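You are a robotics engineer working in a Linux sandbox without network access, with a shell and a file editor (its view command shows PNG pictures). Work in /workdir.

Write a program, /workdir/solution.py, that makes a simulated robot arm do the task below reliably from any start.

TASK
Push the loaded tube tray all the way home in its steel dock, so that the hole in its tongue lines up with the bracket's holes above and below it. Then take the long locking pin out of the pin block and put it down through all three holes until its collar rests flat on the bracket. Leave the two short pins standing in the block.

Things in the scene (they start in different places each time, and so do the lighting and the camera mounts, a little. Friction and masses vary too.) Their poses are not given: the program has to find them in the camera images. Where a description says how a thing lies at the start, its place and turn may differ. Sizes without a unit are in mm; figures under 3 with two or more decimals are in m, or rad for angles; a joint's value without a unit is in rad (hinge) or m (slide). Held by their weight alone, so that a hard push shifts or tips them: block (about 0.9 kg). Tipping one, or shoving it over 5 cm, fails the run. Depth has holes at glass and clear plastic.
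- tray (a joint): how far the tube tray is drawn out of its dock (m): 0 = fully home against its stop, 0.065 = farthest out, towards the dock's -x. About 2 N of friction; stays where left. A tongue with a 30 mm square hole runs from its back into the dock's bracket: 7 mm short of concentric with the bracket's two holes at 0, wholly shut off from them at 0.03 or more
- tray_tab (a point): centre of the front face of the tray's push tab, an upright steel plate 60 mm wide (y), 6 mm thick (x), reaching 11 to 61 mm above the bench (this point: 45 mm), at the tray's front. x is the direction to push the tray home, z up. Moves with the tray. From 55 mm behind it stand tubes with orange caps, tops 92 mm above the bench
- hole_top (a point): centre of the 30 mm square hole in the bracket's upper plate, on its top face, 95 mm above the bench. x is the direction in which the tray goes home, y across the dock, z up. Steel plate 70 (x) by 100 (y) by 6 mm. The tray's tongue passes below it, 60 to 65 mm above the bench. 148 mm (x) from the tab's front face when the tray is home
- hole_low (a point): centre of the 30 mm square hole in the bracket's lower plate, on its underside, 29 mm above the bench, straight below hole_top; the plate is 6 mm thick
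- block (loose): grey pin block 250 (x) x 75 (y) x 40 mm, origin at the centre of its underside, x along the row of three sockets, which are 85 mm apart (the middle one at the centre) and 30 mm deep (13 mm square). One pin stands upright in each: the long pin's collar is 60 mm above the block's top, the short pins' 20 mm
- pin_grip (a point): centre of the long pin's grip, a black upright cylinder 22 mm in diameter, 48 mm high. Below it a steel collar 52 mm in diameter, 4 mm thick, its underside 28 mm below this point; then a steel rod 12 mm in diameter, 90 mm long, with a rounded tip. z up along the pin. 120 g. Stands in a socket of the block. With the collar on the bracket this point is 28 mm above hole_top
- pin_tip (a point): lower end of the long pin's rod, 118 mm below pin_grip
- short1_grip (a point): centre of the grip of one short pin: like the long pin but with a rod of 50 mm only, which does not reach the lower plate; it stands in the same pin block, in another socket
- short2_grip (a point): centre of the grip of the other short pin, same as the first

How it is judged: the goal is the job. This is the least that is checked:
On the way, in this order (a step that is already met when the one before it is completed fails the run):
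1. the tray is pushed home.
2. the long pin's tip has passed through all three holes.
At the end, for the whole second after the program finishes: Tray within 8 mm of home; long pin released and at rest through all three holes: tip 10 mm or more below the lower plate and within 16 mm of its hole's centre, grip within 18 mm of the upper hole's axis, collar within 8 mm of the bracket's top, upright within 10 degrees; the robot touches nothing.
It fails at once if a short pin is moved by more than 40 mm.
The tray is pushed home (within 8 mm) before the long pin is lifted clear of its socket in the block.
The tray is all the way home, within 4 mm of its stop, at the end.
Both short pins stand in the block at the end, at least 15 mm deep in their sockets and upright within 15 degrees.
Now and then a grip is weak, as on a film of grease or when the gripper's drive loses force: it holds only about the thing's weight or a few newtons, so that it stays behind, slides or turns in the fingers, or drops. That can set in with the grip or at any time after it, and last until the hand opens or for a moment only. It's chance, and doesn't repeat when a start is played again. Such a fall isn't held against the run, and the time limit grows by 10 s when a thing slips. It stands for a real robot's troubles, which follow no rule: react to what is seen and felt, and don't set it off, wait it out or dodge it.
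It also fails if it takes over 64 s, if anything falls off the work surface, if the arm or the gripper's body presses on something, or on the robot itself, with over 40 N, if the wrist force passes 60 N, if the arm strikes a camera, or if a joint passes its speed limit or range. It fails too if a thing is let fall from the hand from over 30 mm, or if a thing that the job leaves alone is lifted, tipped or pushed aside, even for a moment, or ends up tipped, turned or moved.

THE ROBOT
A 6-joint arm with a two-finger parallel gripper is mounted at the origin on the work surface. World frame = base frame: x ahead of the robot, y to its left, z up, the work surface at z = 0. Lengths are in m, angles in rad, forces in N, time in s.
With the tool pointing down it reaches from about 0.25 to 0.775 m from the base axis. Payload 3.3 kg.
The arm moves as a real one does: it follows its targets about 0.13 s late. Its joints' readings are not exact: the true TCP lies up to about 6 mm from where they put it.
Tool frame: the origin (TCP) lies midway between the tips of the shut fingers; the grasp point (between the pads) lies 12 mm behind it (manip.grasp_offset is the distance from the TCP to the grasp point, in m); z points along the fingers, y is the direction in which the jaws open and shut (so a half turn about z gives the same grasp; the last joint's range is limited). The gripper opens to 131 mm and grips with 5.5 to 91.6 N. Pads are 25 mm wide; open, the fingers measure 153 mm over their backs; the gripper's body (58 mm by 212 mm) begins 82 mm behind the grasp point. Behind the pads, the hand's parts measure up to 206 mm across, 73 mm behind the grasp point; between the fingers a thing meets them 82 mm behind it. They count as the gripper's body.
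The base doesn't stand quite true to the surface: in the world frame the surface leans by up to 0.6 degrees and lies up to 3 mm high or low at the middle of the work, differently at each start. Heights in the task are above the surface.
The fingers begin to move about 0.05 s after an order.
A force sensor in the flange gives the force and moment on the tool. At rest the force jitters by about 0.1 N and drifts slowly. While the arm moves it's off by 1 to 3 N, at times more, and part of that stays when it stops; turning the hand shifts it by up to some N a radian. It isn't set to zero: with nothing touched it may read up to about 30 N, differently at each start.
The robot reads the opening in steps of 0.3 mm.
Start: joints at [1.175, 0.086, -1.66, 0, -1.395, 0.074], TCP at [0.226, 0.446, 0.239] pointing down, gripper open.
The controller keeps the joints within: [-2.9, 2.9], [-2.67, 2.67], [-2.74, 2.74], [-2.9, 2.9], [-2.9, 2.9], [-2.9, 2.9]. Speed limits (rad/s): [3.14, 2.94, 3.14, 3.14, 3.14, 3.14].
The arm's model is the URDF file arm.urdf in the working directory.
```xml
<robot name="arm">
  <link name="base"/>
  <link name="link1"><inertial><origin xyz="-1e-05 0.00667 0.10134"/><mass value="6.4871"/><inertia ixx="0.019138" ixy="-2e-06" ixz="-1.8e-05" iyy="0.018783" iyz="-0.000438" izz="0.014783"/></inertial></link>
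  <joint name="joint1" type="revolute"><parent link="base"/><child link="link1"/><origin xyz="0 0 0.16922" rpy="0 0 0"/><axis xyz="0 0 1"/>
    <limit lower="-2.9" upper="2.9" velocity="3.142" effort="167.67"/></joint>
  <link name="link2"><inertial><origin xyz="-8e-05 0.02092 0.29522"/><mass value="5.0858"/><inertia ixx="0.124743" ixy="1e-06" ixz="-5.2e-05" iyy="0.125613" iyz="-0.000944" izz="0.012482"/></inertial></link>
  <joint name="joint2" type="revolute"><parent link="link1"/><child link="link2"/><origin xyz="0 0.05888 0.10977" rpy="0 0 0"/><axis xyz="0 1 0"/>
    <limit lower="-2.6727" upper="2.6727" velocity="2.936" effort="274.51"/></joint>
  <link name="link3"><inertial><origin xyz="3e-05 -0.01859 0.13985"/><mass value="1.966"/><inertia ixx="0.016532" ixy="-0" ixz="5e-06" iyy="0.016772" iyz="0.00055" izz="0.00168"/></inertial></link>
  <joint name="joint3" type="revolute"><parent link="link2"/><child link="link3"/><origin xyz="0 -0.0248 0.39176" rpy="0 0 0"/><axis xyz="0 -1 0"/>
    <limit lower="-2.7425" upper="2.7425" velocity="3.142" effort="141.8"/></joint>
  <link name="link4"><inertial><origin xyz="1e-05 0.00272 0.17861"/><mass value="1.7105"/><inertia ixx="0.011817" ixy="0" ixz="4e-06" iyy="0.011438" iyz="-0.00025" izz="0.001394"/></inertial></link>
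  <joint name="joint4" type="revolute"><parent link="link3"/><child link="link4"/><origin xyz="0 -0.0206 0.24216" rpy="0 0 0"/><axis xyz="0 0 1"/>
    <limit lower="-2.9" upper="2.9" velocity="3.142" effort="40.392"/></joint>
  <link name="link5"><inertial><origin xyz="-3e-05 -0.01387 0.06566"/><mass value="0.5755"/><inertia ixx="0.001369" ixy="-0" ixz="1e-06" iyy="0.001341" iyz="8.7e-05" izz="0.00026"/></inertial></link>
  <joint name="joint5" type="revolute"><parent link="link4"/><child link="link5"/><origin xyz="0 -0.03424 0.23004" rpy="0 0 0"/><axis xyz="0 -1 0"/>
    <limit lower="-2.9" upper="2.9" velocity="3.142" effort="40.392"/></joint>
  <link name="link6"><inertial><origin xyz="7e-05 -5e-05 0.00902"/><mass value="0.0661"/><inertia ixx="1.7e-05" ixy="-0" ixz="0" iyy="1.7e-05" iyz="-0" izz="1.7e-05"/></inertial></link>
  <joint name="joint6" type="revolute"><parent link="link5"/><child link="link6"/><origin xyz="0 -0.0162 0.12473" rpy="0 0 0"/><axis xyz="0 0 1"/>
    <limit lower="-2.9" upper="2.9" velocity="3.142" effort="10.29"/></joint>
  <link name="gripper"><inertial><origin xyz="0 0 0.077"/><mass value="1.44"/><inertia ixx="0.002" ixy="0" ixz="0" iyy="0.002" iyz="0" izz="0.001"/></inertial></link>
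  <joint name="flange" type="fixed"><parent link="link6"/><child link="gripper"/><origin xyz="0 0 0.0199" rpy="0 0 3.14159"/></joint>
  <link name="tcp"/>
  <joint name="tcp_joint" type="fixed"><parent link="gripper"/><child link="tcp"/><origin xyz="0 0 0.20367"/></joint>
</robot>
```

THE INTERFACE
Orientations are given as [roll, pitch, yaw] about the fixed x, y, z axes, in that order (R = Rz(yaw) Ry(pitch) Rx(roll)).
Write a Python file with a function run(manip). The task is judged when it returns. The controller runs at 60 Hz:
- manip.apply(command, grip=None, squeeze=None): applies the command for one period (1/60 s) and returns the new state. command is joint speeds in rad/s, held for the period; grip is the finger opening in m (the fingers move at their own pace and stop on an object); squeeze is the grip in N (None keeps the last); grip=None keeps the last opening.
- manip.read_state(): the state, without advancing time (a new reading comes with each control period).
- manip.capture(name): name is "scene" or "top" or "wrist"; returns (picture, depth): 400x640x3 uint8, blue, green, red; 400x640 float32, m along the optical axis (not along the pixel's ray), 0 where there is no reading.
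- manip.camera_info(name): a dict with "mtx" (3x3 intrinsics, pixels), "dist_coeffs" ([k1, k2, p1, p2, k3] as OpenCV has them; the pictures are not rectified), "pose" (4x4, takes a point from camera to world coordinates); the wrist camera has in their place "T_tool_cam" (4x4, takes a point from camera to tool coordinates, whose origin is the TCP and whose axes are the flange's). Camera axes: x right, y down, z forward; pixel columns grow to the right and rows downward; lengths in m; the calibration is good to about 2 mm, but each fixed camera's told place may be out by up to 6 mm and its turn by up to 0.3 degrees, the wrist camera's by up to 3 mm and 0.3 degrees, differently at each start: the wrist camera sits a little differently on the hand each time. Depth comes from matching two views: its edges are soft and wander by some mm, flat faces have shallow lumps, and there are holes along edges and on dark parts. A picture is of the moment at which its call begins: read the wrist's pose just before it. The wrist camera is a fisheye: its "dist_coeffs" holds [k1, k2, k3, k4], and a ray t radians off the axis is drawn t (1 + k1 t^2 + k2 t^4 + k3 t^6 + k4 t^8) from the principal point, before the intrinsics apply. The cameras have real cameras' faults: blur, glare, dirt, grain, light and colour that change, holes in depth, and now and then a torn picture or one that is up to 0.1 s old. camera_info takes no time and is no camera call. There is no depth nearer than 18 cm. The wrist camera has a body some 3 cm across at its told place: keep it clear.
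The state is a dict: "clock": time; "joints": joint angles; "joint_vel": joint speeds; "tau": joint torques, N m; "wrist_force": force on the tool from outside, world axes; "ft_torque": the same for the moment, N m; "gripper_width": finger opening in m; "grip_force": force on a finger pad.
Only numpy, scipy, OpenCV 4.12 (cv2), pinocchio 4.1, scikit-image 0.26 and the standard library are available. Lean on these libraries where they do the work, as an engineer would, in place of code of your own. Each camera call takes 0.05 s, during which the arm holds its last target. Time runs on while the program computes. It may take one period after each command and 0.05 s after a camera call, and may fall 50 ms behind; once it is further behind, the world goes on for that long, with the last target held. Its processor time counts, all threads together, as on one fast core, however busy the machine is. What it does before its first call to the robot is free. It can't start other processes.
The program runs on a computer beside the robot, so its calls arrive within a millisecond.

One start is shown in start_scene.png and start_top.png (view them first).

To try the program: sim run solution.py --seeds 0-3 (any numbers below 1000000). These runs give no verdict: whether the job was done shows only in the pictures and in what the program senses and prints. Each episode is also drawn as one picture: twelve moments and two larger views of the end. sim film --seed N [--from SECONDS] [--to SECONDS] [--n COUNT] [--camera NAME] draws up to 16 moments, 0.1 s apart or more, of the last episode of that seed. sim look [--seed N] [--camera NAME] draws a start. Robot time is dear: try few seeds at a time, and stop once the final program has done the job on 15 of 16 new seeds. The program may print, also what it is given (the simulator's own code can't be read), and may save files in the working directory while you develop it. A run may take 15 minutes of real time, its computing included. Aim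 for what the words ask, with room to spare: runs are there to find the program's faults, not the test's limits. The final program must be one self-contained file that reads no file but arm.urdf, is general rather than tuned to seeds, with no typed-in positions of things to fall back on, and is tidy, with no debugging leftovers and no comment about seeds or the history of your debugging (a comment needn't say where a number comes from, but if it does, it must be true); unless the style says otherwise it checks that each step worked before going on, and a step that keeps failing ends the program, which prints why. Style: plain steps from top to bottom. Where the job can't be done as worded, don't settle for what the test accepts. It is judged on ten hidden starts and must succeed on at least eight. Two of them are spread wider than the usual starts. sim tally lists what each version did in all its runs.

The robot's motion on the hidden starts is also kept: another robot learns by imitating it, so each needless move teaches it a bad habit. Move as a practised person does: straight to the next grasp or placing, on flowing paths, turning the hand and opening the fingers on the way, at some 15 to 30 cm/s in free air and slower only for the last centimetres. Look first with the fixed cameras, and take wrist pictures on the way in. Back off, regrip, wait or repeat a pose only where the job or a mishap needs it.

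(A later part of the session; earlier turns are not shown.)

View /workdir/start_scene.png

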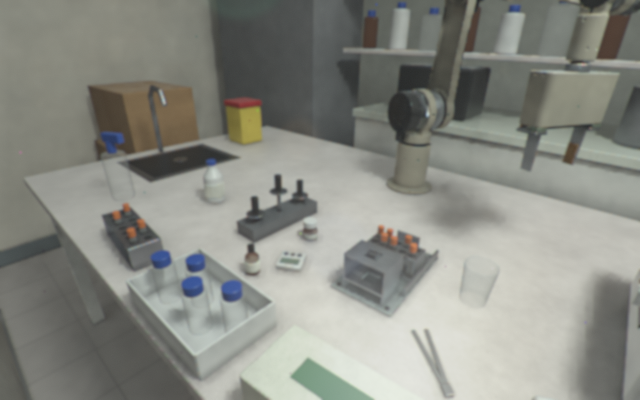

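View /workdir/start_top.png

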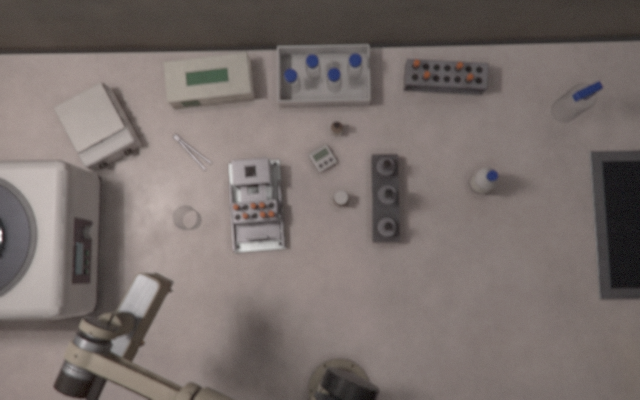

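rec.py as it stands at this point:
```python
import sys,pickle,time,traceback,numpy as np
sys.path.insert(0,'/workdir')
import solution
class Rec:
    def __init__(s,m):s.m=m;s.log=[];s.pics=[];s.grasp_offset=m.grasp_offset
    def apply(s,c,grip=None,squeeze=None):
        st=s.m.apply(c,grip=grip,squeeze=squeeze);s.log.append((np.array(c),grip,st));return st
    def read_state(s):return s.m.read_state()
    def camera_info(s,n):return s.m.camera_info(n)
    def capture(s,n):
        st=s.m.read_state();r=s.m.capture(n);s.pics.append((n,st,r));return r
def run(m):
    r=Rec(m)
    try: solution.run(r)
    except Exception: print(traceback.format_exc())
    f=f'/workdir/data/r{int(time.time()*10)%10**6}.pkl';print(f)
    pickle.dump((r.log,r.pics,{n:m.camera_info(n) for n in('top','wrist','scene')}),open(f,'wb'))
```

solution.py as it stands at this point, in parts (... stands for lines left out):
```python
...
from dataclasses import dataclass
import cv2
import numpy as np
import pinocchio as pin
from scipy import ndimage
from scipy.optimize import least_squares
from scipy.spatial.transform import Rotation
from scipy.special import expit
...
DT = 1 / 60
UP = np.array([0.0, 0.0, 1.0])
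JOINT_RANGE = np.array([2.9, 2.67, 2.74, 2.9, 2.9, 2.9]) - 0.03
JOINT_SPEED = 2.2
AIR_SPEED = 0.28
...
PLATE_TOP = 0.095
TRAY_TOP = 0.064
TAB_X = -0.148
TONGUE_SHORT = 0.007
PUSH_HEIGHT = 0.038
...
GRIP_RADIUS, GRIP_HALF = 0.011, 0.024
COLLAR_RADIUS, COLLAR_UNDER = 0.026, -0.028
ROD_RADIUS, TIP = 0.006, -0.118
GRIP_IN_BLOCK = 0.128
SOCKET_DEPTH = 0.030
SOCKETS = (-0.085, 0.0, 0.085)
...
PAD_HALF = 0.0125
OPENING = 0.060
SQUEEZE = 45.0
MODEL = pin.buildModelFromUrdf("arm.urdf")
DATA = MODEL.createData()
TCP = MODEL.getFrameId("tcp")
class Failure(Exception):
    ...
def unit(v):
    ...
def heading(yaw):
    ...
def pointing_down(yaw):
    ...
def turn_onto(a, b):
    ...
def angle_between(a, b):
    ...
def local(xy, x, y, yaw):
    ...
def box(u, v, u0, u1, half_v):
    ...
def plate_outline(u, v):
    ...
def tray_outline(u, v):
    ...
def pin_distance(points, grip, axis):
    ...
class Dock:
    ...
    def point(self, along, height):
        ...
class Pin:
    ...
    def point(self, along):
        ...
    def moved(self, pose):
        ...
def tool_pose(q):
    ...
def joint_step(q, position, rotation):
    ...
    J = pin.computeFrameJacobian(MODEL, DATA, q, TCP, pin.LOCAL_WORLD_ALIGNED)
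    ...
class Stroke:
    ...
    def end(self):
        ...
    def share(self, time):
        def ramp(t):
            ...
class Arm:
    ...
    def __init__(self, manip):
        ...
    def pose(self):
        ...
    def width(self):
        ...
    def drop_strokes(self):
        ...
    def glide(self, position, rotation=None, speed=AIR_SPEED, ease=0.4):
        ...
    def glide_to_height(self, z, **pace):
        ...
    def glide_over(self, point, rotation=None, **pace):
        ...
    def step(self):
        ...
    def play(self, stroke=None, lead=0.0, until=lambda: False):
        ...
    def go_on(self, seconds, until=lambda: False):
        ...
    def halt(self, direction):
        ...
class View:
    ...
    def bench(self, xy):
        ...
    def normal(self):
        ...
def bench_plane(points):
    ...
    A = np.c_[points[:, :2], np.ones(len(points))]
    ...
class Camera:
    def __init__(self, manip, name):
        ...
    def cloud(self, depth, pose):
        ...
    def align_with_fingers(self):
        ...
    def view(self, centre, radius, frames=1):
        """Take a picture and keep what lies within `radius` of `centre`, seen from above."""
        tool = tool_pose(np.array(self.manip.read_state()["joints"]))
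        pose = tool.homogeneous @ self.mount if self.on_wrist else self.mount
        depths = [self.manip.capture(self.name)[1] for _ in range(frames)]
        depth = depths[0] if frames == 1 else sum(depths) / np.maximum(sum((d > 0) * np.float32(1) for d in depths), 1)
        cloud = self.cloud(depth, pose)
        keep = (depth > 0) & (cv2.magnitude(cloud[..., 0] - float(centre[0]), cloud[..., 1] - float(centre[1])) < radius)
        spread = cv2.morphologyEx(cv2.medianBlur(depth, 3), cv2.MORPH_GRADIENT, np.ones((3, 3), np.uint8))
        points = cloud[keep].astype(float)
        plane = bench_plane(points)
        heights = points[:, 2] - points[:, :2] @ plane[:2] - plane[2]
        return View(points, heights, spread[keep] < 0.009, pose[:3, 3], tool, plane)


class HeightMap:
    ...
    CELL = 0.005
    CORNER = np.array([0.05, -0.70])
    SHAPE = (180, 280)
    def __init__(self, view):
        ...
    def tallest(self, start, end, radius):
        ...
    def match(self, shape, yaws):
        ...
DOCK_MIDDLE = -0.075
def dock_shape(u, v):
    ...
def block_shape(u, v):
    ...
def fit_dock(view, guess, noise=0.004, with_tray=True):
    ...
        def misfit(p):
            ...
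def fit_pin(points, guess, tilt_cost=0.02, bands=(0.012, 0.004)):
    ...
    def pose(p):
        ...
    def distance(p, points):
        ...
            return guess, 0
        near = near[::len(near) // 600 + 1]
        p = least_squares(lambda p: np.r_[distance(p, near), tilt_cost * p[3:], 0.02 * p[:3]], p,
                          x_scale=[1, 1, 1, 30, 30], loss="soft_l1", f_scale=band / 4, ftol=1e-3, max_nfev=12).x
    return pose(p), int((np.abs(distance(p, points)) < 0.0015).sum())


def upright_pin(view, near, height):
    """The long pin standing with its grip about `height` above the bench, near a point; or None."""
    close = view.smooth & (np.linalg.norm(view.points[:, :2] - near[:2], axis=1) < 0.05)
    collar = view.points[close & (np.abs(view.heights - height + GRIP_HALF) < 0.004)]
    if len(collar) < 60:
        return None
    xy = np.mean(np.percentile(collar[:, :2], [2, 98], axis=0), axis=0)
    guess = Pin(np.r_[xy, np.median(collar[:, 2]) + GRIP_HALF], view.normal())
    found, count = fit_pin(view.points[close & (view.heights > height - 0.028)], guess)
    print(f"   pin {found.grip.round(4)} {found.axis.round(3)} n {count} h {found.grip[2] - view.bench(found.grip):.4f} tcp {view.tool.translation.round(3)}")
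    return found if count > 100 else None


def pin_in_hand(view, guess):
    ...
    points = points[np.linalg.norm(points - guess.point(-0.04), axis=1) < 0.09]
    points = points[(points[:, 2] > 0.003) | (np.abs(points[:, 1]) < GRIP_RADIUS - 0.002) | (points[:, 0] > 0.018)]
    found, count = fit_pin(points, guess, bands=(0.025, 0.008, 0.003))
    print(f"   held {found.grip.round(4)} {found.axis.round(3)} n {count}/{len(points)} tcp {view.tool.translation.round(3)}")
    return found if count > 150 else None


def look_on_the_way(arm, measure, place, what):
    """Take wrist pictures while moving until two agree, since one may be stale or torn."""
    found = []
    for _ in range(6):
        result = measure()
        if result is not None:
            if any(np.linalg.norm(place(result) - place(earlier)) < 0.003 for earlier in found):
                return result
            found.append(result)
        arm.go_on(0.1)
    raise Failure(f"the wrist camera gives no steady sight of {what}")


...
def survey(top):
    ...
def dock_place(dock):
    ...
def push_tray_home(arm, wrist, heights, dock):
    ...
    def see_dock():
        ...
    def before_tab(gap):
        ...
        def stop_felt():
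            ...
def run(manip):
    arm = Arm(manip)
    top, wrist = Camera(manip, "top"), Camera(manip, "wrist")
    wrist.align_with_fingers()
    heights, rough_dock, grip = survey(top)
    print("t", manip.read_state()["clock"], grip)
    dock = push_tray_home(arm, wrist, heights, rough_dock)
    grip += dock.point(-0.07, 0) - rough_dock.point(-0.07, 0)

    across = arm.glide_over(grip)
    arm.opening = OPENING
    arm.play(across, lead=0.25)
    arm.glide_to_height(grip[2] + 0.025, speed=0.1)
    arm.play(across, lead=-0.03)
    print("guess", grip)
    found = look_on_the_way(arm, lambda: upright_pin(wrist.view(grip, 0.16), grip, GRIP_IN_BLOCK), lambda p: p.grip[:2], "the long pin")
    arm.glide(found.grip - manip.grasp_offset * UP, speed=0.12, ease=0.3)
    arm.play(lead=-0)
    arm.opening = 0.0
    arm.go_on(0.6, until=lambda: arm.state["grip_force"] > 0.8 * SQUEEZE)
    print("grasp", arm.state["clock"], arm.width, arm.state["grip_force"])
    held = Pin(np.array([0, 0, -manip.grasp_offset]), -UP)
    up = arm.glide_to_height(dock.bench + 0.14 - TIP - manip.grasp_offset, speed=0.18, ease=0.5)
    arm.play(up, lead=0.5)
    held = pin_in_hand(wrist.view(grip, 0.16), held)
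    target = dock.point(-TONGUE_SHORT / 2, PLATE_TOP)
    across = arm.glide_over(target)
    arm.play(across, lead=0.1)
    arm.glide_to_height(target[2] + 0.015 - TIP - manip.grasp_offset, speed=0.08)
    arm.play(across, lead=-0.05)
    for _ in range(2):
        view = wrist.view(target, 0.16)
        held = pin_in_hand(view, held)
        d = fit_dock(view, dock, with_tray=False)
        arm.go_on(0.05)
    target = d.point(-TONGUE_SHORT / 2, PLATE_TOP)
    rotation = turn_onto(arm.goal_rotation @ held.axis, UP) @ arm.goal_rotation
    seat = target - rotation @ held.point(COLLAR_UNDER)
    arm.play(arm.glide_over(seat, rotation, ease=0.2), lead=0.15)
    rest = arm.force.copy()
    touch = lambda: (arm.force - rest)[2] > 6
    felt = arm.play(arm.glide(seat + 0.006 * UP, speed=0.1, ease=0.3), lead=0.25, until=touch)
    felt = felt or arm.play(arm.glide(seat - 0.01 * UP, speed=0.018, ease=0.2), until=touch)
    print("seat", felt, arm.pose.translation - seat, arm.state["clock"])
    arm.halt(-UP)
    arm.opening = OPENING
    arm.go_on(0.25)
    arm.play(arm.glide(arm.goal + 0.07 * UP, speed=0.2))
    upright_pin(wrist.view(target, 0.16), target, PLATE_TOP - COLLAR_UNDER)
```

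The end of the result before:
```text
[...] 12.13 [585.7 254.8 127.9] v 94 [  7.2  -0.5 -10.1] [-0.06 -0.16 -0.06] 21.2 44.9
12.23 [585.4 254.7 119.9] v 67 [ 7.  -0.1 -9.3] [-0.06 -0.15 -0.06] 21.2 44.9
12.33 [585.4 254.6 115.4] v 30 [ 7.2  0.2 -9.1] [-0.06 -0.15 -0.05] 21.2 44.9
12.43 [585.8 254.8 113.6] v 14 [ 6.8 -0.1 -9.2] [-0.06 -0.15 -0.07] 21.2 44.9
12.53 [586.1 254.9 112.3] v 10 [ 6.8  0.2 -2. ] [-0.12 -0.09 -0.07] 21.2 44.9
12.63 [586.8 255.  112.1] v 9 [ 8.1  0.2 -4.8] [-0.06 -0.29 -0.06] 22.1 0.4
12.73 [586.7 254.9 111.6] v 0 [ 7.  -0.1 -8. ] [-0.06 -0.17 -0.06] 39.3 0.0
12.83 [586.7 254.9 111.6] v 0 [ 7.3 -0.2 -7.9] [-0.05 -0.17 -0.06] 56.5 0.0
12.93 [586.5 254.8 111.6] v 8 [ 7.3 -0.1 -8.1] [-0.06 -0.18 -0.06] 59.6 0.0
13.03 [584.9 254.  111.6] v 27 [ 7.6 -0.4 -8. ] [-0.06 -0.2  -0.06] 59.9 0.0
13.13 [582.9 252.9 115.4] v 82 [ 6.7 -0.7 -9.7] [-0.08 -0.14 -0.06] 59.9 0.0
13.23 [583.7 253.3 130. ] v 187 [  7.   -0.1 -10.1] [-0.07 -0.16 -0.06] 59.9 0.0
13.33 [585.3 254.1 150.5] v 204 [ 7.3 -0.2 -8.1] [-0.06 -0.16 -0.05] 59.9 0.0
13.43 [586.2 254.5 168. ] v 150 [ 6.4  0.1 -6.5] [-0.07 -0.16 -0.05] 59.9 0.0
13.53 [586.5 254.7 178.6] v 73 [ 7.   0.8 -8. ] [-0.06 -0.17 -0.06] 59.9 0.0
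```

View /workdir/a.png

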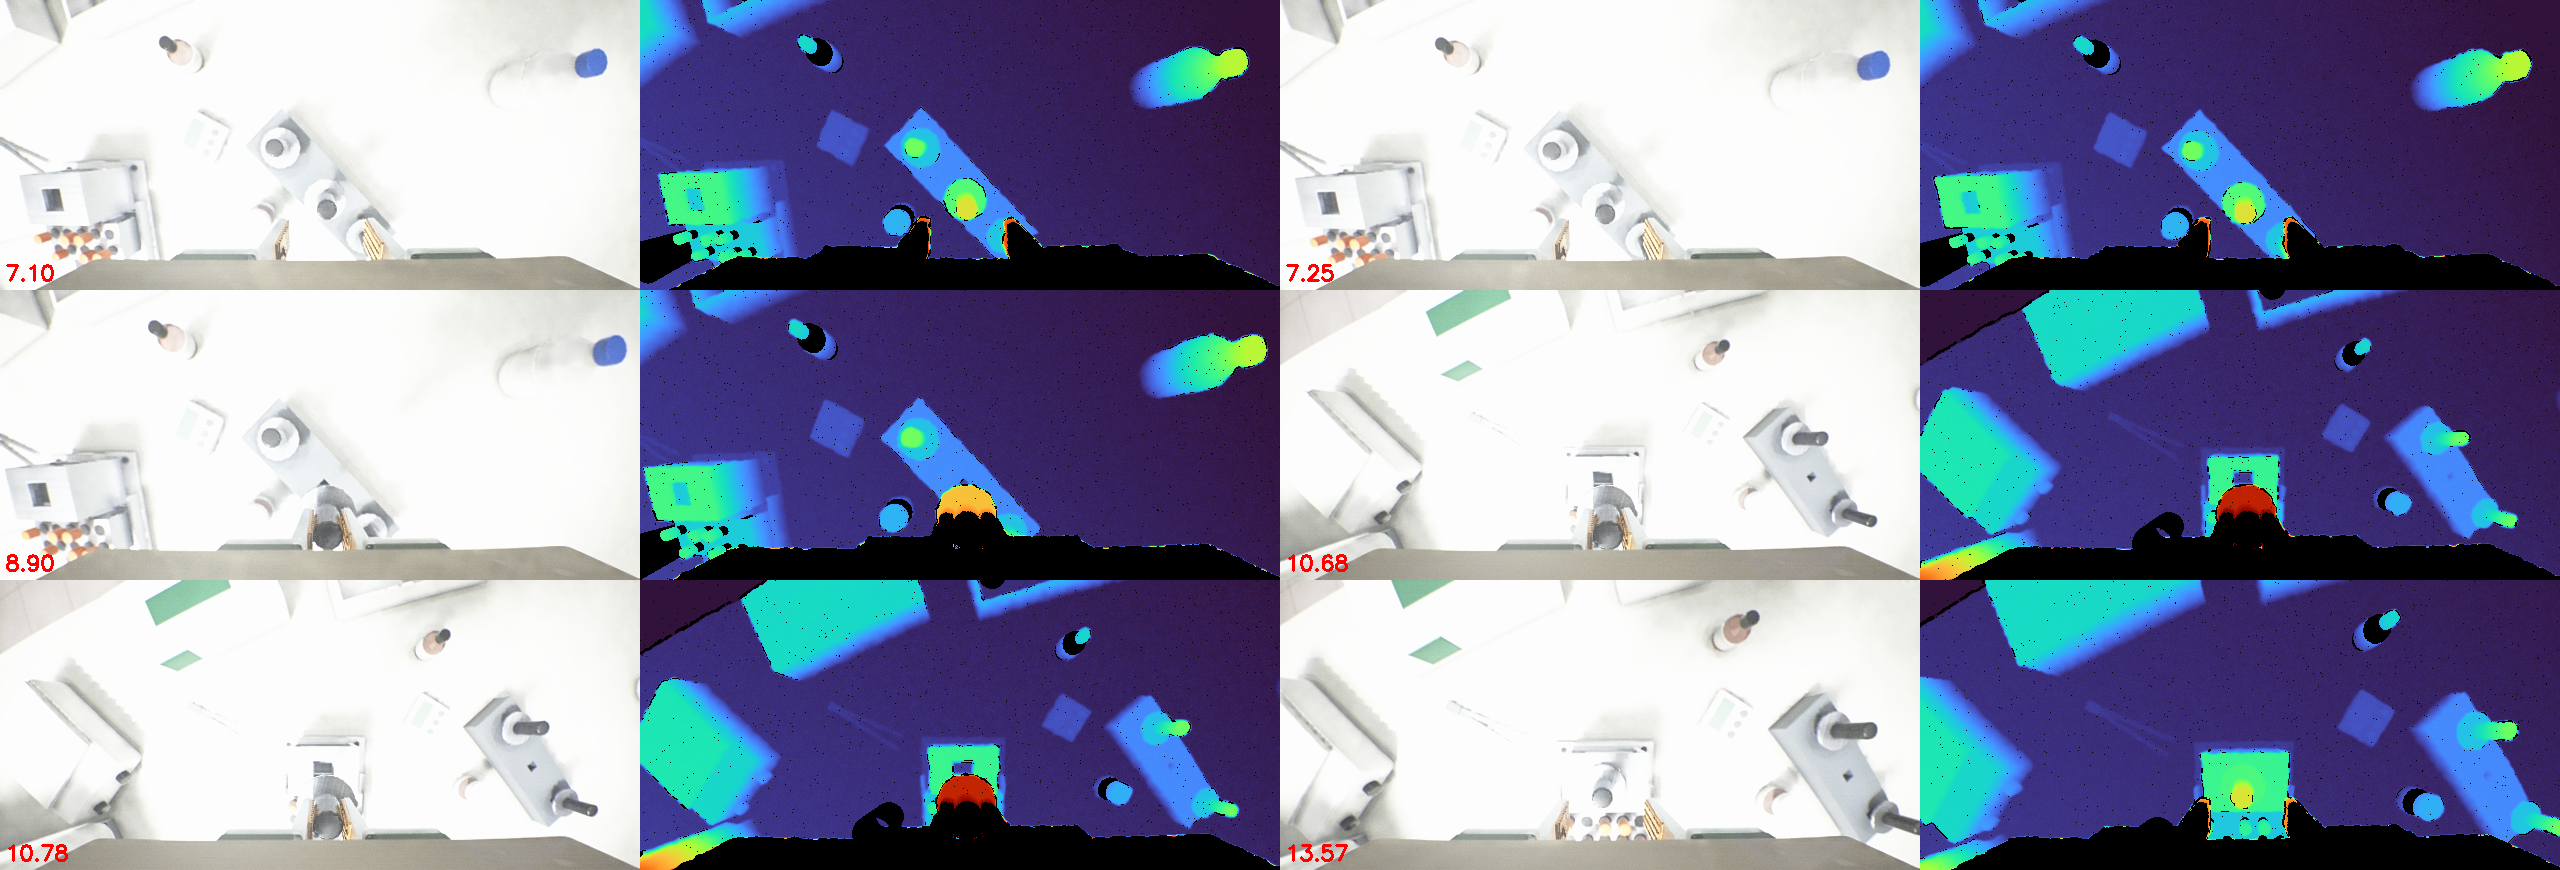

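```bash
cd /workdir; cat > off.py <<'E'
import solution as S,pickle,numpy as np
class Fake:
    def __init__(s,f):
        s.log,s.pics,s.info=pickle.load(open(f,'rb'));s.i=0;s.w=S.Camera(s,'wrist');s.w.align_with_fingers()
    def camera_info(s,n):return s.info[n]
    def read_state(s):return s.pics[s.i][1]
    def capture(s,n):return s.pics[s.i][2]
    def view(s,i,r=.16,c=None):
        s.i=i;return s.w.view(S.tool_pose(s.pics[i][1]['joints']).translation if c is None else c,r)
E
cat > v8.py <<'E'
from off import *
for f in('138079','138091'):
    m=Fake(f'data/r{f}.pkl')
    for i in(-6,-5,-4,-3,-2):
        v=m.view(i)
        if i<-4:S.upright_pin(v,v.tool.translation,.128)
        else:S.pin_in_hand(v,S.Pin(np.array([0,0,-.0115]),-S.UP))
    v=m.view(-1);S.upright_pin(v,v.tool.translation,.123)
E
sed -i 's/np.abs(view.heights - height + GRIP_HALF) < 0.004/np.abs(view.heights - height + GRIP_HALF - 0.001) < 0.003/; s/view.heights > height - 0.028/view.heights > height - 0.026/' solution.py
python v8.py; echo; sed -i 's/spread\[keep\] < 0.009/spread[keep] < 0.003/' solution.py; python v8.py
```

```text
   pin [ 0.4855 -0.0903  0.1263] [ 0.015 -0.009  1.   ] n 837 h 0.1282 tcp [ 0.482 -0.091  0.199]
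   pin [ 0.4848 -0.0907  0.1263] [ 0.006 -0.007  1.   ] n 871 h 0.1281 tcp [ 0.485 -0.094  0.194]
   held [ 0.0005 -0.0004 -0.0116] [ 0.014 -0.004 -1.   ] n 882/932 tcp [ 0.485 -0.091  0.18 ]
   held [ 0.0006 -0.0002 -0.0116] [ 0.02  -0.006 -1.   ] n 900/915 tcp [0.586 0.254 0.248]
   held [ 0.0005 -0.0002 -0.0115] [ 0.015 -0.003 -1.   ] n 898/923 tcp [0.586 0.254 0.247]
   pin [0.5874 0.2582 0.1236] [-0.001  0.032  0.999] n 1222 h 0.1240 tcp [0.586 0.255 0.18 ]
   pin [0.4874 0.307  0.1245] [ 0.023 -0.001  1.   ] n 832 h 0.1278 tcp [0.492 0.307 0.194]
   pin [0.4871 0.3082 0.1244] [0.015 0.005 1.   ] n 888 h 0.1277 tcp [0.493 0.31  0.188]
   held [-0.0005 -0.0001 -0.0112] [ 0.018  0.008 -1.   ] n 865/930 tcp [0.487 0.308 0.175]
   held [-0.0004 -0.0001 -0.0112] [ 0.018  0.008 -1.   ] n 868/879 tcp [ 0.666 -0.105  0.244]
   held [-0.0004  0.0001 -0.0112] [ 0.021  0.008 -1.   ] n 854/876 tcp [ 0.666 -0.106  0.242]
   pin [ 0.6671 -0.1052  0.1186] [-0.015  0.004  1.   ] n 1165 h 0.1237 tcp [ 0.669 -0.106  0.175]

   pin [ 0.4892 -0.0938  0.1263] [ 0.028 -0.013  1.   ] n 717 h 0.1283 tcp [ 0.482 -0.091  0.199]
   pin [ 0.4855 -0.0905  0.1262] [ 0.001 -0.005  1.   ] n 732 h 0.1281 tcp [ 0.485 -0.094  0.194]
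   held [-0.0011  0.0006 -0.0112] [-0.008 -0.006 -1.   ] n 719/741 tcp [ 0.485 -0.091  0.18 ]
   held [-0.0006  0.0004 -0.0114] [ 0.006 -0.003 -1.   ] n 711/723 tcp [0.586 0.254 0.248]
   held [-0.0004  0.0004 -0.0115] [ 0.008  0.001 -1.   ] n 720/733 tcp [0.586 0.254 0.247]
   pin [0.5893 0.2579 0.1236] [0.01  0.027 1.   ] n 993 h 0.1241 tcp [0.586 0.255 0.18 ]
   pin [0.4899 0.3076 0.1244] [0.031 0.006 0.999] n 700 h 0.1278 tcp [0.492 0.307 0.194]
   pin [0.4906 0.3092 0.1243] [0.021 0.006 1.   ] n 765 h 0.1277 tcp [0.493 0.31  0.188]
   held [-0.0005 -0.0001 -0.0111] [ 0.011  0.005 -1.   ] n 690/733 tcp [0.487 0.308 0.175]
   held [-0.0006  0.0004 -0.011 ] [ 0.006  0.012 -1.   ] n 683/692 tcp [ 0.666 -0.105  0.244]
   held [-0.0006  0.001  -0.0108] [-0.002  0.01  -1.   ] n 679/688 tcp [ 0.666 -0.106  0.242]
   pin [ 0.6696 -0.1048  0.1186] [-0.006  0.008  1.   ] n 943 h 0.1238 tcp [ 0.669 -0.106  0.175]
```

```bash
cd /workdir; python - <<'E'
s=open('solution.py').read()
a=s.index('def upright_pin');b=s.index('def look_on_the_way')
s=s[:a]+'''def centre_on_collar(view, found, step=0.008):
    """Shift a pin seen from above until its collar's rim fits; `step` is the least drop at the rim."""
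    centre = found.point(-GRIP_HALF)
    if unit(view.eye - centre) @ found.axis < 0.85:
        return found
    near = np.linalg.norm(np.cross(view.points - view.eye, unit(centre - view.eye)), axis=1) < 0.09
    rays = view.points[near] - view.eye
    above = (view.points[near] - centre) @ found.axis
    sideways = np.linalg.svd(found.axis[None])[2][1:]
    uv = (view.eye - centre + rays * ((centre - view.eye) @ found.axis / (rays @ found.axis))[:, None]) @ sideways.T
    rim = (above < 0.003) & (np.abs(np.linalg.norm(uv, axis=1) - COLLAR_RADIUS) < 0.009)
    uv, stopped = uv[rim], above[rim] > -step

    def misfit(shift):
        return np.r_[expit((COLLAR_RADIUS - np.linalg.norm(uv - shift, axis=1)) / 0.0015) - stopped, 50 * shift]
    shift = least_squares(misfit, np.zeros(2), method="lm", ftol=1e-3).x
    return Pin(found.grip + shift @ sideways, found.axis)


def upright_pin(view, near, height, step=0.008):
    """The long pin standing with its grip about `height` above the bench, near a point; or None."""
    close = view.smooth & (np.linalg.norm(view.points[:, :2] - near[:2], axis=1) < 0.05)
    collar = view.points[close & (np.abs(view.heights - height + GRIP_HALF - 0.001) < 0.003)]
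    if len(collar) < 60:
        return None
    xy = np.mean(np.percentile(collar[:, :2], [2, 98], axis=0), axis=0)
    guess = Pin(np.r_[xy, np.median(collar[:, 2]) + GRIP_HALF], view.normal())
    found, count = fit_pin(view.points[close & (view.heights > height - 0.026)], guess)
    found = centre_on_collar(view, found, step)
    print(f"   pin {found.grip.round(4)} {found.axis.round(3)} n {count} h {found.grip[2] - view.bench(found.grip):.4f} tcp {view.tool.translation.round(3)}")
    return found if count > 100 else None


def pin_in_hand(view, guess):
    """The long pin in tool coordinates, near an earlier guess; None if it is not seen there."""
    points = (view.points[view.smooth] - view.tool.translation) @ view.tool.rotation
    points = points[np.linalg.norm(points - guess.point(-0.04), axis=1) < 0.09]
    points = points[(points[:, 2] > 0.003) | (np.abs(points[:, 1]) < GRIP_RADIUS - 0.002) | (points[:, 0] > 0.018)]
    found, count = fit_pin(points, guess, bands=(0.025, 0.008, 0.003))
    found = centre_on_collar(view, found.moved(view.tool)).moved(view.tool.inverse())
    print(f"   held {found.grip.round(4)} {found.axis.round(3)} n {count}/{len(points)} tcp {view.tool.translation.round(3)}")
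    return found if count > 150 else None


'''+s[b:]
s=s.replace("target, PLATE_TOP - COLLAR_UNDER)","target, PLATE_TOP - COLLAR_UNDER, 0.002)")
open('solution.py','w').write(s)
E
sed -i 's/,.123)/,.123,.002)/' v8.py; python v8.py; sim run rec.py --seeds 2-11 | grep -v -e drawn -e printed
```

```text
   pin [ 0.486  -0.0929  0.1264] [ 0.028 -0.013  1.   ] n 717 h 0.1283 tcp [ 0.482 -0.091  0.199]
   pin [ 0.4851 -0.0924  0.1262] [ 0.001 -0.005  1.   ] n 732 h 0.1281 tcp [ 0.485 -0.094  0.194]
   held [-0.0004 -0.0002 -0.0112] [-0.008 -0.006 -1.   ] n 719/741 tcp [ 0.485 -0.091  0.18 ]
   held [-0.     -0.0002 -0.0114] [ 0.006 -0.003 -1.   ] n 711/723 tcp [0.586 0.254 0.248]
   held [ 0.0002  0.0001 -0.0115] [ 0.008  0.001 -1.   ] n 720/733 tcp [0.586 0.254 0.247]
   pin [0.5881 0.2584 0.1236] [0.01  0.027 1.   ] n 993 h 0.1240 tcp [0.586 0.255 0.18 ]
   pin [0.4872 0.3093 0.1245] [0.031 0.006 0.999] n 700 h 0.1278 tcp [0.492 0.307 0.194]
   pin [0.4872 0.3091 0.1244] [0.021 0.006 1.   ] n 765 h 0.1277 tcp [0.493 0.31  0.188]
   held [-0.0004 -0.0004 -0.0111] [ 0.011  0.005 -1.   ] n 690/733 tcp [0.487 0.308 0.175]
   held [-0.0006 -0.0002 -0.011 ] [ 0.006  0.012 -1.   ] n 683/692 tcp [ 0.666 -0.105  0.244]
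   held [-0.0009 -0.0004 -0.0109] [-0.002  0.01  -1.   ] n 679/688 tcp [ 0.666 -0.106  0.242]
   pin [ 0.667  -0.105   0.1186] [-0.006  0.008  1.   ] n 943 h 0.1237 tcp [ 0.669 -0.106  0.175]
seed 2: ran (15.42 s, 0.11 s of it while the program computed)
  peaks (forces smoothed over 0.04 s; joint_speed as a share of its limit): {'wrist_N': 15.2, 'joint_speed': 0.29}
       dock fit [ 0.6368  0.2609 -0.2747  0.0576] z 0.0053 agree 0.81 tcp [0.226 0.446 0.238]
       survey 0.10 0.07 [0, 55, 0] block 0.545 -0.180 -0.52
    t 0.2583 [ 0.54470807 -0.18235482  0.13003886]
       dock fit [ 0.6259  0.2633 -0.2425  0.0591] z -0.0043 agree 0.94 tcp [0.406 0.327 0.203]
       dock fit [ 0.626   0.2632 -0.2393  0.0592] z -0.0043 agree 0.94 tcp [0.409 0.327 0.193]
       push felt True at 0.0034 t 4.24
       dock fit [ 6.272e-01  2.630e-01 -2.415e-01 -6.000e-04] z -0.0039 agree 0.96 tcp [0.464 0.302 0.096]
       dock fit [ 0.6266  0.2631 -0.2477 -0.0012] z -0.0040 agree 0.95 tcp [0.464 0.303 0.121]
    guess [ 0.53402487 -0.18192186  0.12069517]
       pin [ 0.5339 -0.1785  0.1214] [ 0.002 -0.005  1.   ] n 702 h 0.1278 tcp [ 0.534 -0.179  0.196]
       pin [ 0.5338 -0.1784  0.1215] [ 0.013 -0.01   1.   ] n 746 h 0.1279 tcp [ 0.535 -0.181  0.19 ]
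    grasp 8.5583 0.021183 45.12339747045189
       held [-0.0004 -0.0001 -0.0117] [-0.001  0.001 -1.   ] n 674/727 tcp [ 0.534 -0.179  0.176]
       held [ 0.0002 -0.0007 -0.0118] [ 0.012 -0.008 -1.   ] n 721/735 tcp [0.623 0.264 0.245]
       dock fit [ 0.6271  0.2634 -0.2452 -0.0012] z -0.0036 agree 0.93 tcp [0.623 0.264 0.245]
       held [-0.0002 -0.0004 -0.0117] [ 0.006 -0.003 -1.   ] n 690/709 tcp [0.623 0.264 0.244]
       dock fit [ 0.627   0.2639 -0.2378 -0.0012] z -0.0037 agree 0.96 tcp [0.623 0.264 0.244]
    seat True [ 2.43194013e-04 -1.74044041e-05  4.84807151e-03] 13.075
       pin [0.6247 0.2682 0.1203] [0.006 0.032 0.999] n 936 h 0.1238 tcp [0.625 0.264 0.181]
    /workdir/data/r138861.pkl
seed 3: ran (15.82 s, 0.17 s of it while the program computed)
  peaks (forces smoothed over 0.04 s; joint_speed as a share of its limit): {'wrist_N': 15.89, 'joint_speed': 0.28}
       dock fit [ 0.6064 -0.2102  0.0695  0.0419] z -0.0063 agree 0.82 tcp [0.226 0.446 0.238]
       survey 0.10 0.07 [54, 0, 0] block 0.645 0.085 -0.17
    t 0.2667 [0.56206718 0.09097835 0.12118162]
       dock fit [ 0.5988 -0.2004  0.0538  0.0418] z -0.0050 agree 0.94 tcp [ 0.383 -0.223  0.19 ]
       dock fit [ 0.5989 -0.2004  0.0559  0.0419] z -0.0050 agree 0.94 tcp [ 0.386 -0.226  0.181]
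       push felt True at 0.0035 t 5.45
       dock fit [ 0.6001 -0.2013  0.0539 -0.0012] z -0.0050 agree 0.94 tcp [ 0.432 -0.209  0.095]
       dock fit [ 0.5992 -0.2012  0.0549 -0.0019] z -0.0049 agree 0.95 tcp [ 0.433 -0.21   0.12 ]
    guess [0.55478946 0.10099394 0.12250773]
       pin [0.5538 0.0998 0.124 ] [ 0.004 -0.006  1.   ] n 741 h 0.1276 tcp [0.554 0.097 0.195]
       pin [0.554  0.099  0.1239] [ 0.002 -0.008  1.   ] n 766 h 0.1275 tcp [0.556 0.1   0.19 ]
    grasp 9.2 0.021183 45.15035057804198
       held [-0.001   0.0001 -0.0109] [-0.019 -0.006 -1.   ] n 714/778 tcp [0.554 0.099 0.175]
       held [-0.0011 -0.0001 -0.0109] [-0.025 -0.001 -1.   ] n 709/733 tcp [ 0.596 -0.201  0.244]
       dock fit [ 0.6001 -0.2013  0.0626 -0.0019] z -0.0043 agree 0.93 tcp [ 0.596 -0.201  0.244]
       held [-0.0003 -0.0001 -0.0114] [ 0.008 -0.006 -1.   ] n 717/739 tcp [ 0.596 -0.201  0.242]
       dock fit [ 0.6003 -0.2015  0.0509 -0.0019] z -0.0043 agree 0.95 tcp [ 0.596 -0.201  0.242]
    seat True [ 0.00071902 -0.00025497  0.00061758] 13.4167
       pin [ 0.597  -0.1992  0.1193] [-0.012  0.008  1.   ] n 951 h 0.1236 tcp [ 0.598 -0.202  0.176]
    /workdir/data/r138849.pkl
seed 4: ran (14.76 s, 0.16 s of it while the program computed)
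  peaks (forces smoothed over 0.04 s; joint_speed as a share of its limit): {'wrist_N': 15.34, 'joint_speed': 0.27}
       dock fit [ 0.6359  0.2345 -0.2547  0.0528] z 0.0014 agree 0.79 tcp [0.226 0.446 0.238]
       survey 0.07 0.09 [0, 45, 0] block 0.505 -0.100 0.35
    t 0.2583 [ 0.50899309 -0.09655384  0.13065365]
       dock fit [ 0.6371  0.2394 -0.2443  0.0537] z -0.0074 agree 0.94 tcp [0.408 0.295 0.201]
       dock fit [ 0.6371  0.2398 -0.2397  0.0537] z -0.0074 agree 0.94 tcp [0.411 0.295 0.192]
       push felt True at 0.0024 t 4.11
       dock fit [ 6.381e-01  2.389e-01 -2.432e-01 -1.000e-04] z -0.0066 agree 0.96 tcp [0.474 0.279 0.093]
       dock fit [ 6.374e-01  2.390e-01 -2.474e-01 -5.000e-04] z -0.0067 agree 0.95 tcp [0.474 0.28  0.118]
    guess [ 0.5103178  -0.09251785  0.12256903]
       pin [ 0.5067 -0.0931  0.124 ] [ 0.02  -0.003  1.   ] n 722 h 0.1282 tcp [ 0.509 -0.089  0.193]
       pin [ 0.5066 -0.0932  0.1241] [ 0.021 -0.007  1.   ] n 771 h 0.1283 tcp [ 0.512 -0.092  0.187]
    grasp 8.0083 0.021183 45.17928410321474
       held [-0.001  -0.0002 -0.0115] [ 0.023 -0.005 -1.   ] n 626/692 tcp [ 0.506 -0.093  0.172]
       held [-0.0007 -0.     -0.0115] [ 0.019 -0.003 -1.   ] n 647/654 tcp [0.635 0.237 0.242]
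       dock fit [ 6.372e-01  2.395e-01 -2.540e-01 -5.000e-04] z -0.0065 agree 0.95 tcp [0.635 0.237 0.242]
       held [-0.0012 -0.0003 -0.0112] [ 0.007 -0.007 -1.   ] n 626/638 tcp [0.635 0.238 0.241]
       dock fit [ 6.364e-01  2.396e-01 -2.577e-01 -5.000e-04] z -0.0065 agree 0.93 tcp [0.635 0.238 0.241]
    seat True [0.00080701 0.00029242 0.00151241] 12.3583
       pin [0.6326 0.2435 0.1182] [0.004 0.014 1.   ] n 940 h 0.1243 tcp [0.635 0.24  0.175]
    /workdir/data/r138849.pkl
seed 5: ran (16.49 s, 0.11 s of it while the program computed)
  peaks (forces smoothed over 0.04 s; joint_speed as a share of its limit): {'wrist_N': 17.4, 'joint_speed': 0.25}
       dock fit [ 0.67   -0.2277 -0.1319  0.0588] z -0.0089 agree 0.80 tcp [0.226 0.446 0.238]
       survey 0.10 0.05 [0, 0, 55] block 0.585 0.220 -0.52
    t 0.2583 [0.6563251  0.17410499 0.12221401]
       dock fit [ 0.6666 -0.2227 -0.1279  0.0586] z -0.0093 agree 0.94 tcp [ 0.431 -0.193  0.188]
       dock fit [ 0.6667 -0.2229 -0.1273  0.0588] z -0.0093 agree 0.93 tcp [ 0.434 -0.196  0.179]
       push felt True at 0.0031 t 5.54
       dock fit [ 6.682e-01 -2.236e-01 -1.271e-01 -6.000e-04] z -0.0089 agree 0.97 tcp [ 0.5   -0.201  0.091]
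       dock fit [ 0.6675 -0.2233 -0.1283 -0.0013] z -0.0090 agree 0.96 tcp [ 0.501 -0.201  0.116]
    guess [0.65380448 0.17827918 0.12211029]
       pin [0.6554 0.1813 0.1228] [ 0.013 -0.01   1.   ] n 711 h 0.1278 tcp [0.654 0.174 0.191]
       pin [0.6554 0.1814 0.1227] [ 0.011 -0.01   1.   ] n 754 h 0.1277 tcp [0.655 0.177 0.185]
    grasp 9.575 0.021183 45.19801220681984
       held [-0.0012  0.0003 -0.0115] [ 0.007  0.009 -1.   ] n 635/643 tcp [0.656 0.181 0.172]
       held [-0.0012 -0.     -0.0115] [ 0.008  0.    -1.   ] n 643/654 tcp [ 0.664 -0.222  0.24 ]
       dock fit [ 0.6684 -0.2234 -0.14   -0.0013] z -0.0087 agree 0.94 tcp [ 0.664 -0.222  0.24 ]
       held [-0.0012  0.0002 -0.0115] [ 0.006  0.009 -1.   ] n 629/638 tcp [ 0.664 -0.222  0.238]
       dock fit [ 0.6688 -0.2234 -0.1308 -0.0013] z -0.0087 agree 0.91 tcp [ 0.664 -0.222  0.238]
    seat True [ 0.00074745 -0.00030626  0.00080409] 14.1417
       pin [ 0.6687 -0.2213  0.1152] [0.018 0.012 1.   ] n 961 h 0.1237 tcp [ 0.667 -0.224  0.172]
    /workdir/data/r138873.pkl
seed 6: ran (14.68 s, 0.15 s of it while the program computed)
  peaks (forces smoothed over 0.04 s; joint_speed as a share of its limit): {'wrist_N': 17.73, 'joint_speed': 0.27}
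       dock fit [ 0.5371  0.2265 -0.067   0.0421] z -0.0001 agree 0.77 tcp [0.226 0.446 0.238]
       survey 0.08 0.08 [0, 51, 0] block 0.540 -0.135 0.00
    t 0.25 [ 0.53130245 -0.13125932  0.12878079]
       dock fit [ 0.5309  0.232  -0.0687  0.0386] z 0.0017 agree 0.93 tcp [0.314 0.244 0.197]
       dock fit [ 0.5311  0.232  -0.0705  0.0383] z 0.0016 agree 0.94 tcp [0.315 0.242 0.187]
       push felt True at 0.0039 t 3.80
       dock fit [ 0.5327  0.2314 -0.0697 -0.001 ] z 0.0016 agree 0.94 tcp [0.364 0.243 0.105]
       dock fit [ 0.532   0.2314 -0.0723 -0.0016] z 0.0017 agree 0.94 tcp [0.365 0.243 0.13 ]
    guess [ 0.52619864 -0.12595417  0.13059096]
       pin [ 0.535  -0.1231  0.1296] [ 0.023 -0.009  1.   ] n 717 h 0.1272 tcp [ 0.525 -0.122  0.201]
       pin [ 0.5347 -0.123   0.1295] [ 0.014 -0.007  1.   ] n 737 h 0.1271 tcp [ 0.527 -0.125  0.195]
    grasp 7.8333 0.021183 45.174572467803955
       held [-0.0019 -0.     -0.0106] [-0.016  0.003 -1.   ] n 667/741 tcp [ 0.535 -0.123  0.181]
       held [-0.0019 -0.0003 -0.0107] [-0.004 -0.001 -1.   ] n 654/672 tcp [0.529 0.231 0.25 ]
       dock fit [ 0.5329  0.2318 -0.0788 -0.0016] z 0.0030 agree 0.90 tcp [0.529 0.231 0.25 ]
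       held [-0.0016 -0.0002 -0.0108] [-0.006 -0.    -1.   ] n 653/667 tcp [0.528 0.231 0.249]
       dock fit [ 0.5322  0.2322 -0.0829 -0.0016] z 0.0031 agree 0.91 tcp [0.528 0.231 0.249]
    seat True [ 0.00068072  0.00026144 -0.00073285] 12.2833
       pin [0.5329 0.2353 0.126 ] [0.041 0.013 0.999] n 969 h 0.1231 tcp [0.531 0.233 0.182]
    /workdir/data/r139018.pkl
seed 7: ran (16.7 s, 0.1 s of it while the program computed)
  peaks (forces smoothed over 0.04 s; joint_speed as a share of its limit): {'wrist_N': 18.91, 'joint_speed': 0.3}
       dock fit [ 0.567  -0.2503 -0.1328  0.051 ] z -0.0066 agree 0.79 tcp [0.226 0.446 0.238]
       survey 0.07 0.08 [59, 0, 0] block 0.470 0.230 0.52
    t 0.25 [0.39264908 0.18710367 0.12304673]
       dock fit [ 0.5615 -0.2426 -0.1596  0.0509] z -0.0034 agree 0.95 tcp [ 0.336 -0.216  0.19 ]
       dock fit [ 0.5614 -0.2426 -0.1578  0.051 ] z -0.0033 agree 0.94 tcp [ 0.339 -0.22   0.183]
       push felt True at 0.0045 t 5.52
       dock fit [ 0.5628 -0.2437 -0.1612 -0.0012] z -0.0034 agree 0.95 tcp [ 0.397 -0.216  0.097]
       dock fit [ 0.5624 -0.2437 -0.1613 -0.0018] z -0.0033 agree 0.95 tcp [ 0.398 -0.217  0.122]
    guess [0.38831274 0.19565736 0.12630681]
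       pin [0.3895 0.1883 0.1287] [ 0.004 -0.004  1.   ] n 730 h 0.1273 tcp [0.389 0.191 0.196]
       pin [0.3893 0.1887 0.1286] [ 0.002 -0.009  1.   ] n 726 h 0.1272 tcp [0.391 0.195 0.191]
    grasp 9.5333 0.021183 45.19139349460602
       held [-0.0007 -0.0002 -0.0106] [-0.016  0.    -1.   ] n 715/797 tcp [0.389 0.189 0.176]
       held [-0.0001 -0.0004 -0.0109] [ 0.011 -0.008 -1.   ] n 705/720 tcp [ 0.558 -0.242  0.245]
       dock fit [ 0.563  -0.2443 -0.1622 -0.0018] z -0.0019 agree 0.93 tcp [ 0.558 -0.242  0.245]
       held [-0.0006  0.     -0.0107] [-0.01  0.   -1.  ] n 690/699 tcp [ 0.559 -0.243  0.244]
       dock fit [ 0.563  -0.2447 -0.1465 -0.0018] z -0.0020 agree 0.92 tcp [ 0.559 -0.243  0.244]
    seat True [ 0.00073911 -0.00047106 -0.00048944] 14.35
       pin [ 0.5636 -0.244   0.1211] [0.04  0.001 0.999] n 970 h 0.1232 tcp [ 0.561 -0.245  0.178]
    /workdir/data/r139040.pkl
seed 8: ran (15.79 s, 0.11 s of it while the program computed)
  peaks (forces smoothed over 0.04 s; joint_speed as a share of its limit): {'wrist_N': 18.03, 'joint_speed': 0.19}
       dock fit [0.6491 0.2567 0.1947 0.0445] z 0.0017 agree 0.80 tcp [0.226 0.446 0.238]
       survey 0.06 0.06 [0, 67, 0] block 0.585 -0.265 -0.17
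    t 0.2583 [ 0.58165812 -0.2576288   0.13044997]
       dock fit [0.6432 0.2598 0.176  0.045 ] z -0.0069 agree 0.95 tcp [0.426 0.214 0.199]
       dock fit [0.6431 0.2598 0.1771 0.0446] z -0.0068 agree 0.93 tcp [0.43  0.214 0.189]
       push felt True at 0.0029 t 4.12
       dock fit [ 0.6446  0.2599  0.1757 -0.0008] z -0.0061 agree 0.96 tcp [0.478 0.23  0.094]
       dock fit [ 0.6439  0.2598  0.1768 -0.0011] z -0.0062 agree 0.96 tcp [0.479 0.23  0.119]
    guess [ 0.57629133 -0.25329887  0.12255695]
       pin [ 0.5778 -0.2572  0.1233] [0.015 0.    1.   ] n 712 h 0.1281 tcp [ 0.577 -0.25   0.193]
       pin [ 0.5777 -0.2575  0.1233] [ 0.015 -0.007  1.   ] n 761 h 0.1281 tcp [ 0.577 -0.252  0.188]
    grasp 8.4583 0.021183 45.179567945100416
       held [-0.0007 -0.     -0.0114] [-0.012  0.01  -1.   ] n 703/763 tcp [ 0.578 -0.258  0.175]
       held [-0.0011  0.0007 -0.0115] [-0.008  0.008 -1.   ] n 675/683 tcp [0.641 0.258 0.243]
       dock fit [ 0.6439  0.2604  0.1696 -0.0011] z -0.0059 agree 0.93 tcp [0.641 0.258 0.243]
       held [-0.0006  0.0001 -0.0117] [ 0.004  0.011 -1.   ] n 684/693 tcp [0.641 0.259 0.242]
       dock fit [ 0.6436  0.2601  0.1696 -0.0011] z -0.0059 agree 0.92 tcp [0.641 0.259 0.242]
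    seat True [0.00089286 0.00021867 0.00124544] 13.4417
       pin [0.6422 0.264  0.1185] [0.017 0.044 0.999] n 953 h 0.1241 tcp [0.642 0.26  0.175]
    /workdir/data/r139041.pkl
seed 9: ran (15.87 s, 0.12 s of it while the program computed)
  peaks (forces smoothed over 0.04 s; joint_speed as a share of its limit): {'wrist_N': 15.6, 'joint_speed': 0.24}
       dock fit [ 0.6972 -0.136   0.1599  0.0637] z -0.0045 agree 0.76 tcp [0.226 0.446 0.238]
       survey 0.12 0.09 [0, 57, 0] block 0.655 0.150 -0.17
    t 0.275 [0.65163738 0.14833987 0.12285322]
       dock fit [ 0.6846 -0.134   0.1735  0.0616] z -0.0034 agree 0.93 tcp [ 0.454 -0.172  0.192]
       dock fit [ 0.6846 -0.1341  0.1724  0.0615] z -0.0035 agree 0.94 tcp [ 0.458 -0.175  0.183]
       push felt True at 0.0029 t 5.54
       dock fit [ 0.6858 -0.1343  0.1751 -0.001 ] z -0.0038 agree 0.96 tcp [ 0.519 -0.163  0.097]
       dock fit [ 0.6853 -0.1346  0.1695 -0.0016] z -0.0037 agree 0.95 tcp [ 0.52  -0.163  0.122]
    guess [0.6398368  0.14908292 0.12359851]
       pin [0.6448 0.1462 0.123 ] [0.011 0.001 1.   ] n 741 h 0.1273 tcp [0.64  0.145 0.198]
       pin [0.6449 0.1468 0.1229] [0.01  0.007 1.   ] n 758 h 0.1273 tcp [0.64  0.147 0.192]
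    grasp 9.3083 0.021183 45.07389354519546
       held [-0.0014  0.0001 -0.0112] [-0.002 -0.009 -1.   ] n 677/730 tcp [0.645 0.147 0.178]
       held [-0.0013 -0.0002 -0.0112] [ 0.001 -0.011 -1.   ] n 672/681 tcp [ 0.682 -0.135  0.245]
       dock fit [ 0.6872 -0.1348  0.1671 -0.0016] z -0.0036 agree 0.89 tcp [ 0.682 -0.135  0.245]
       held [-0.0009  0.0004 -0.0113] [ 0.008 -0.004 -1.   ] n 692/708 tcp [ 0.682 -0.135  0.244]
       dock fit [ 0.6873 -0.1344  0.1716 -0.0016] z -0.0036 agree 0.90 tcp [ 0.682 -0.135  0.244]
    seat True [ 0.00076501 -0.00016118 -0.00010767] 13.525
       pin [ 0.6851 -0.1315  0.1197] [0.005 0.032 0.999] n 919 h 0.1235 tcp [ 0.686 -0.135  0.176]
    /workdir/data/r139056.pkl
seed 10: ran (15.3 s, 0.08 s of it while the program computed)
  peaks (forces smoothed over 0.04 s; joint_speed as a share of its limit): {'wrist_N': 15.44, 'joint_speed': 0.23}
       dock fit [ 0.6389  0.1953 -0.2331  0.0398] z 0.0054 agree 0.76 tcp [0.226 0.446 0.238]
       survey 0.07 0.07 [0, 63, 0] block 0.560 -0.235 0.17
    t 0.2333 [ 0.55867428 -0.23416165  0.13073516]
       dock fit [ 0.6355  0.1994 -0.2049  0.0426] z -0.0047 agree 0.94 tcp [0.422 0.247 0.204]
       dock fit [ 0.6354  0.1992 -0.2014  0.0424] z -0.0046 agree 0.94 tcp [0.426 0.248 0.195]
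       push felt True at 0.0031 t 3.98
       dock fit [ 6.367e-01  1.981e-01 -2.067e-01 -6.000e-04] z -0.0045 agree 0.96 tcp [0.471 0.232 0.096]
       dock fit [ 0.6359  0.1985 -0.2095 -0.0013] z -0.0045 agree 0.95 tcp [0.472 0.233 0.121]
    guess [ 0.55538626 -0.23254364  0.12084031]
       pin [ 0.5589 -0.2339  0.1228] [ 0.015 -0.006  1.   ] n 734 h 0.1276 tcp [ 0.556 -0.229  0.195]
       pin [ 0.5588 -0.2335  0.1229] [ 0.025 -0.006  1.   ] n 759 h 0.1277 tcp [ 0.557 -0.232  0.189]
    grasp 8.2167 0.021183 45.19674208251672
       held [-0.0012 -0.0004 -0.0113] [ 0.009 -0.007 -1.   ] n 646/682 tcp [ 0.559 -0.234  0.178]
       held [-0.0013 -0.0002 -0.0111] [-0.005 -0.001 -1.   ] n 621/635 tcp [0.633 0.198 0.245]
       dock fit [ 0.6366  0.1989 -0.2148 -0.0013] z -0.0039 agree 0.95 tcp [0.633 0.198 0.245]
       held [-0.001  -0.0001 -0.0113] [ 0.014 -0.002 -1.   ] n 647/656 tcp [0.633 0.198 0.243]
       dock fit [ 0.6366  0.1992 -0.211  -0.0013] z -0.0039 agree 0.92 tcp [0.633 0.198 0.243]
    seat True [0.00080758 0.00013916 0.00043019] 12.95
       pin [0.6331 0.2025 0.1197] [-0.013  0.015  1.   ] n 953 h 0.1235 tcp [0.635 0.199 0.177]
    /workdir/data/r139164.pkl
seed 11: ran (15.81 s, 0.09 s of it while the program computed)
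  peaks (forces smoothed over 0.04 s; joint_speed as a share of its limit): {'wrist_N': 15.37, 'joint_speed': 0.28}
       dock fit [ 0.6163  0.2211 -0.2994  0.0504] z -0.0081 agree 0.78 tcp [0.226 0.446 0.238]
       survey 0.09 0.08 [0, 0, 47] block 0.425 -0.260 0.00
    t 0.2417 [ 0.51115924 -0.26519942  0.12153923]
       dock fit [ 0.6206  0.2238 -0.2784  0.05  ] z -0.0100 agree 0.95 tcp [0.393 0.29  0.189]
       dock fit [ 0.6204  0.224  -0.2768  0.0495] z -0.0100 agree 0.95 tcp [0.397 0.291 0.182]
       push felt True at 0.0037 t 4.11
       dock fit [ 6.222e-01  2.236e-01 -2.774e-01 -5.000e-04] z -0.0094 agree 0.97 tcp [0.46  0.269 0.09 ]
       dock fit [ 0.621   0.2239 -0.2764 -0.0015] z -0.0095 agree 0.95 tcp [0.461 0.269 0.116]
    guess [ 0.5154801  -0.26394203  0.12013723]
       pin [ 0.5141 -0.2563  0.1204] [0.006 0.    1.   ] n 756 h 0.1279 tcp [ 0.516 -0.261  0.19 ]
       pin [ 0.5143 -0.2563  0.1205] [0.009 0.002 1.   ] n 767 h 0.1280 tcp [ 0.517 -0.263  0.184]
    grasp 8.5917 0.021183 45.18467903137207
       held [-0.0008 -0.0004 -0.0111] [ 0.004  0.    -1.   ] n 683/693 tcp [ 0.514 -0.256  0.172]
       held [-0.001  -0.0007 -0.0113] [ 0.007 -0.001 -1.   ] n 663/674 tcp [0.617 0.224 0.24 ]
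       dock fit [ 0.6211  0.2237 -0.2692 -0.0015] z -0.0092 agree 0.94 tcp [0.617 0.224 0.24 ]
       held [-0.001  -0.0006 -0.0114] [ 0.012 -0.005 -1.   ] n 663/672 tcp [0.617 0.225 0.238]
       dock fit [ 0.6214  0.2239 -0.2767 -0.0015] z -0.0092 agree 0.94 tcp [0.617 0.225 0.238]
    seat True [0.00080196 0.00050325 0.0012113 ] 13.4583
       pin [0.6183 0.223  0.115 ] [ 0.002 -0.018  1.   ] n 945 h 0.1240 tcp [0.62  0.224 0.172]
    /workdir/data/r139190.pkl
10 run
```

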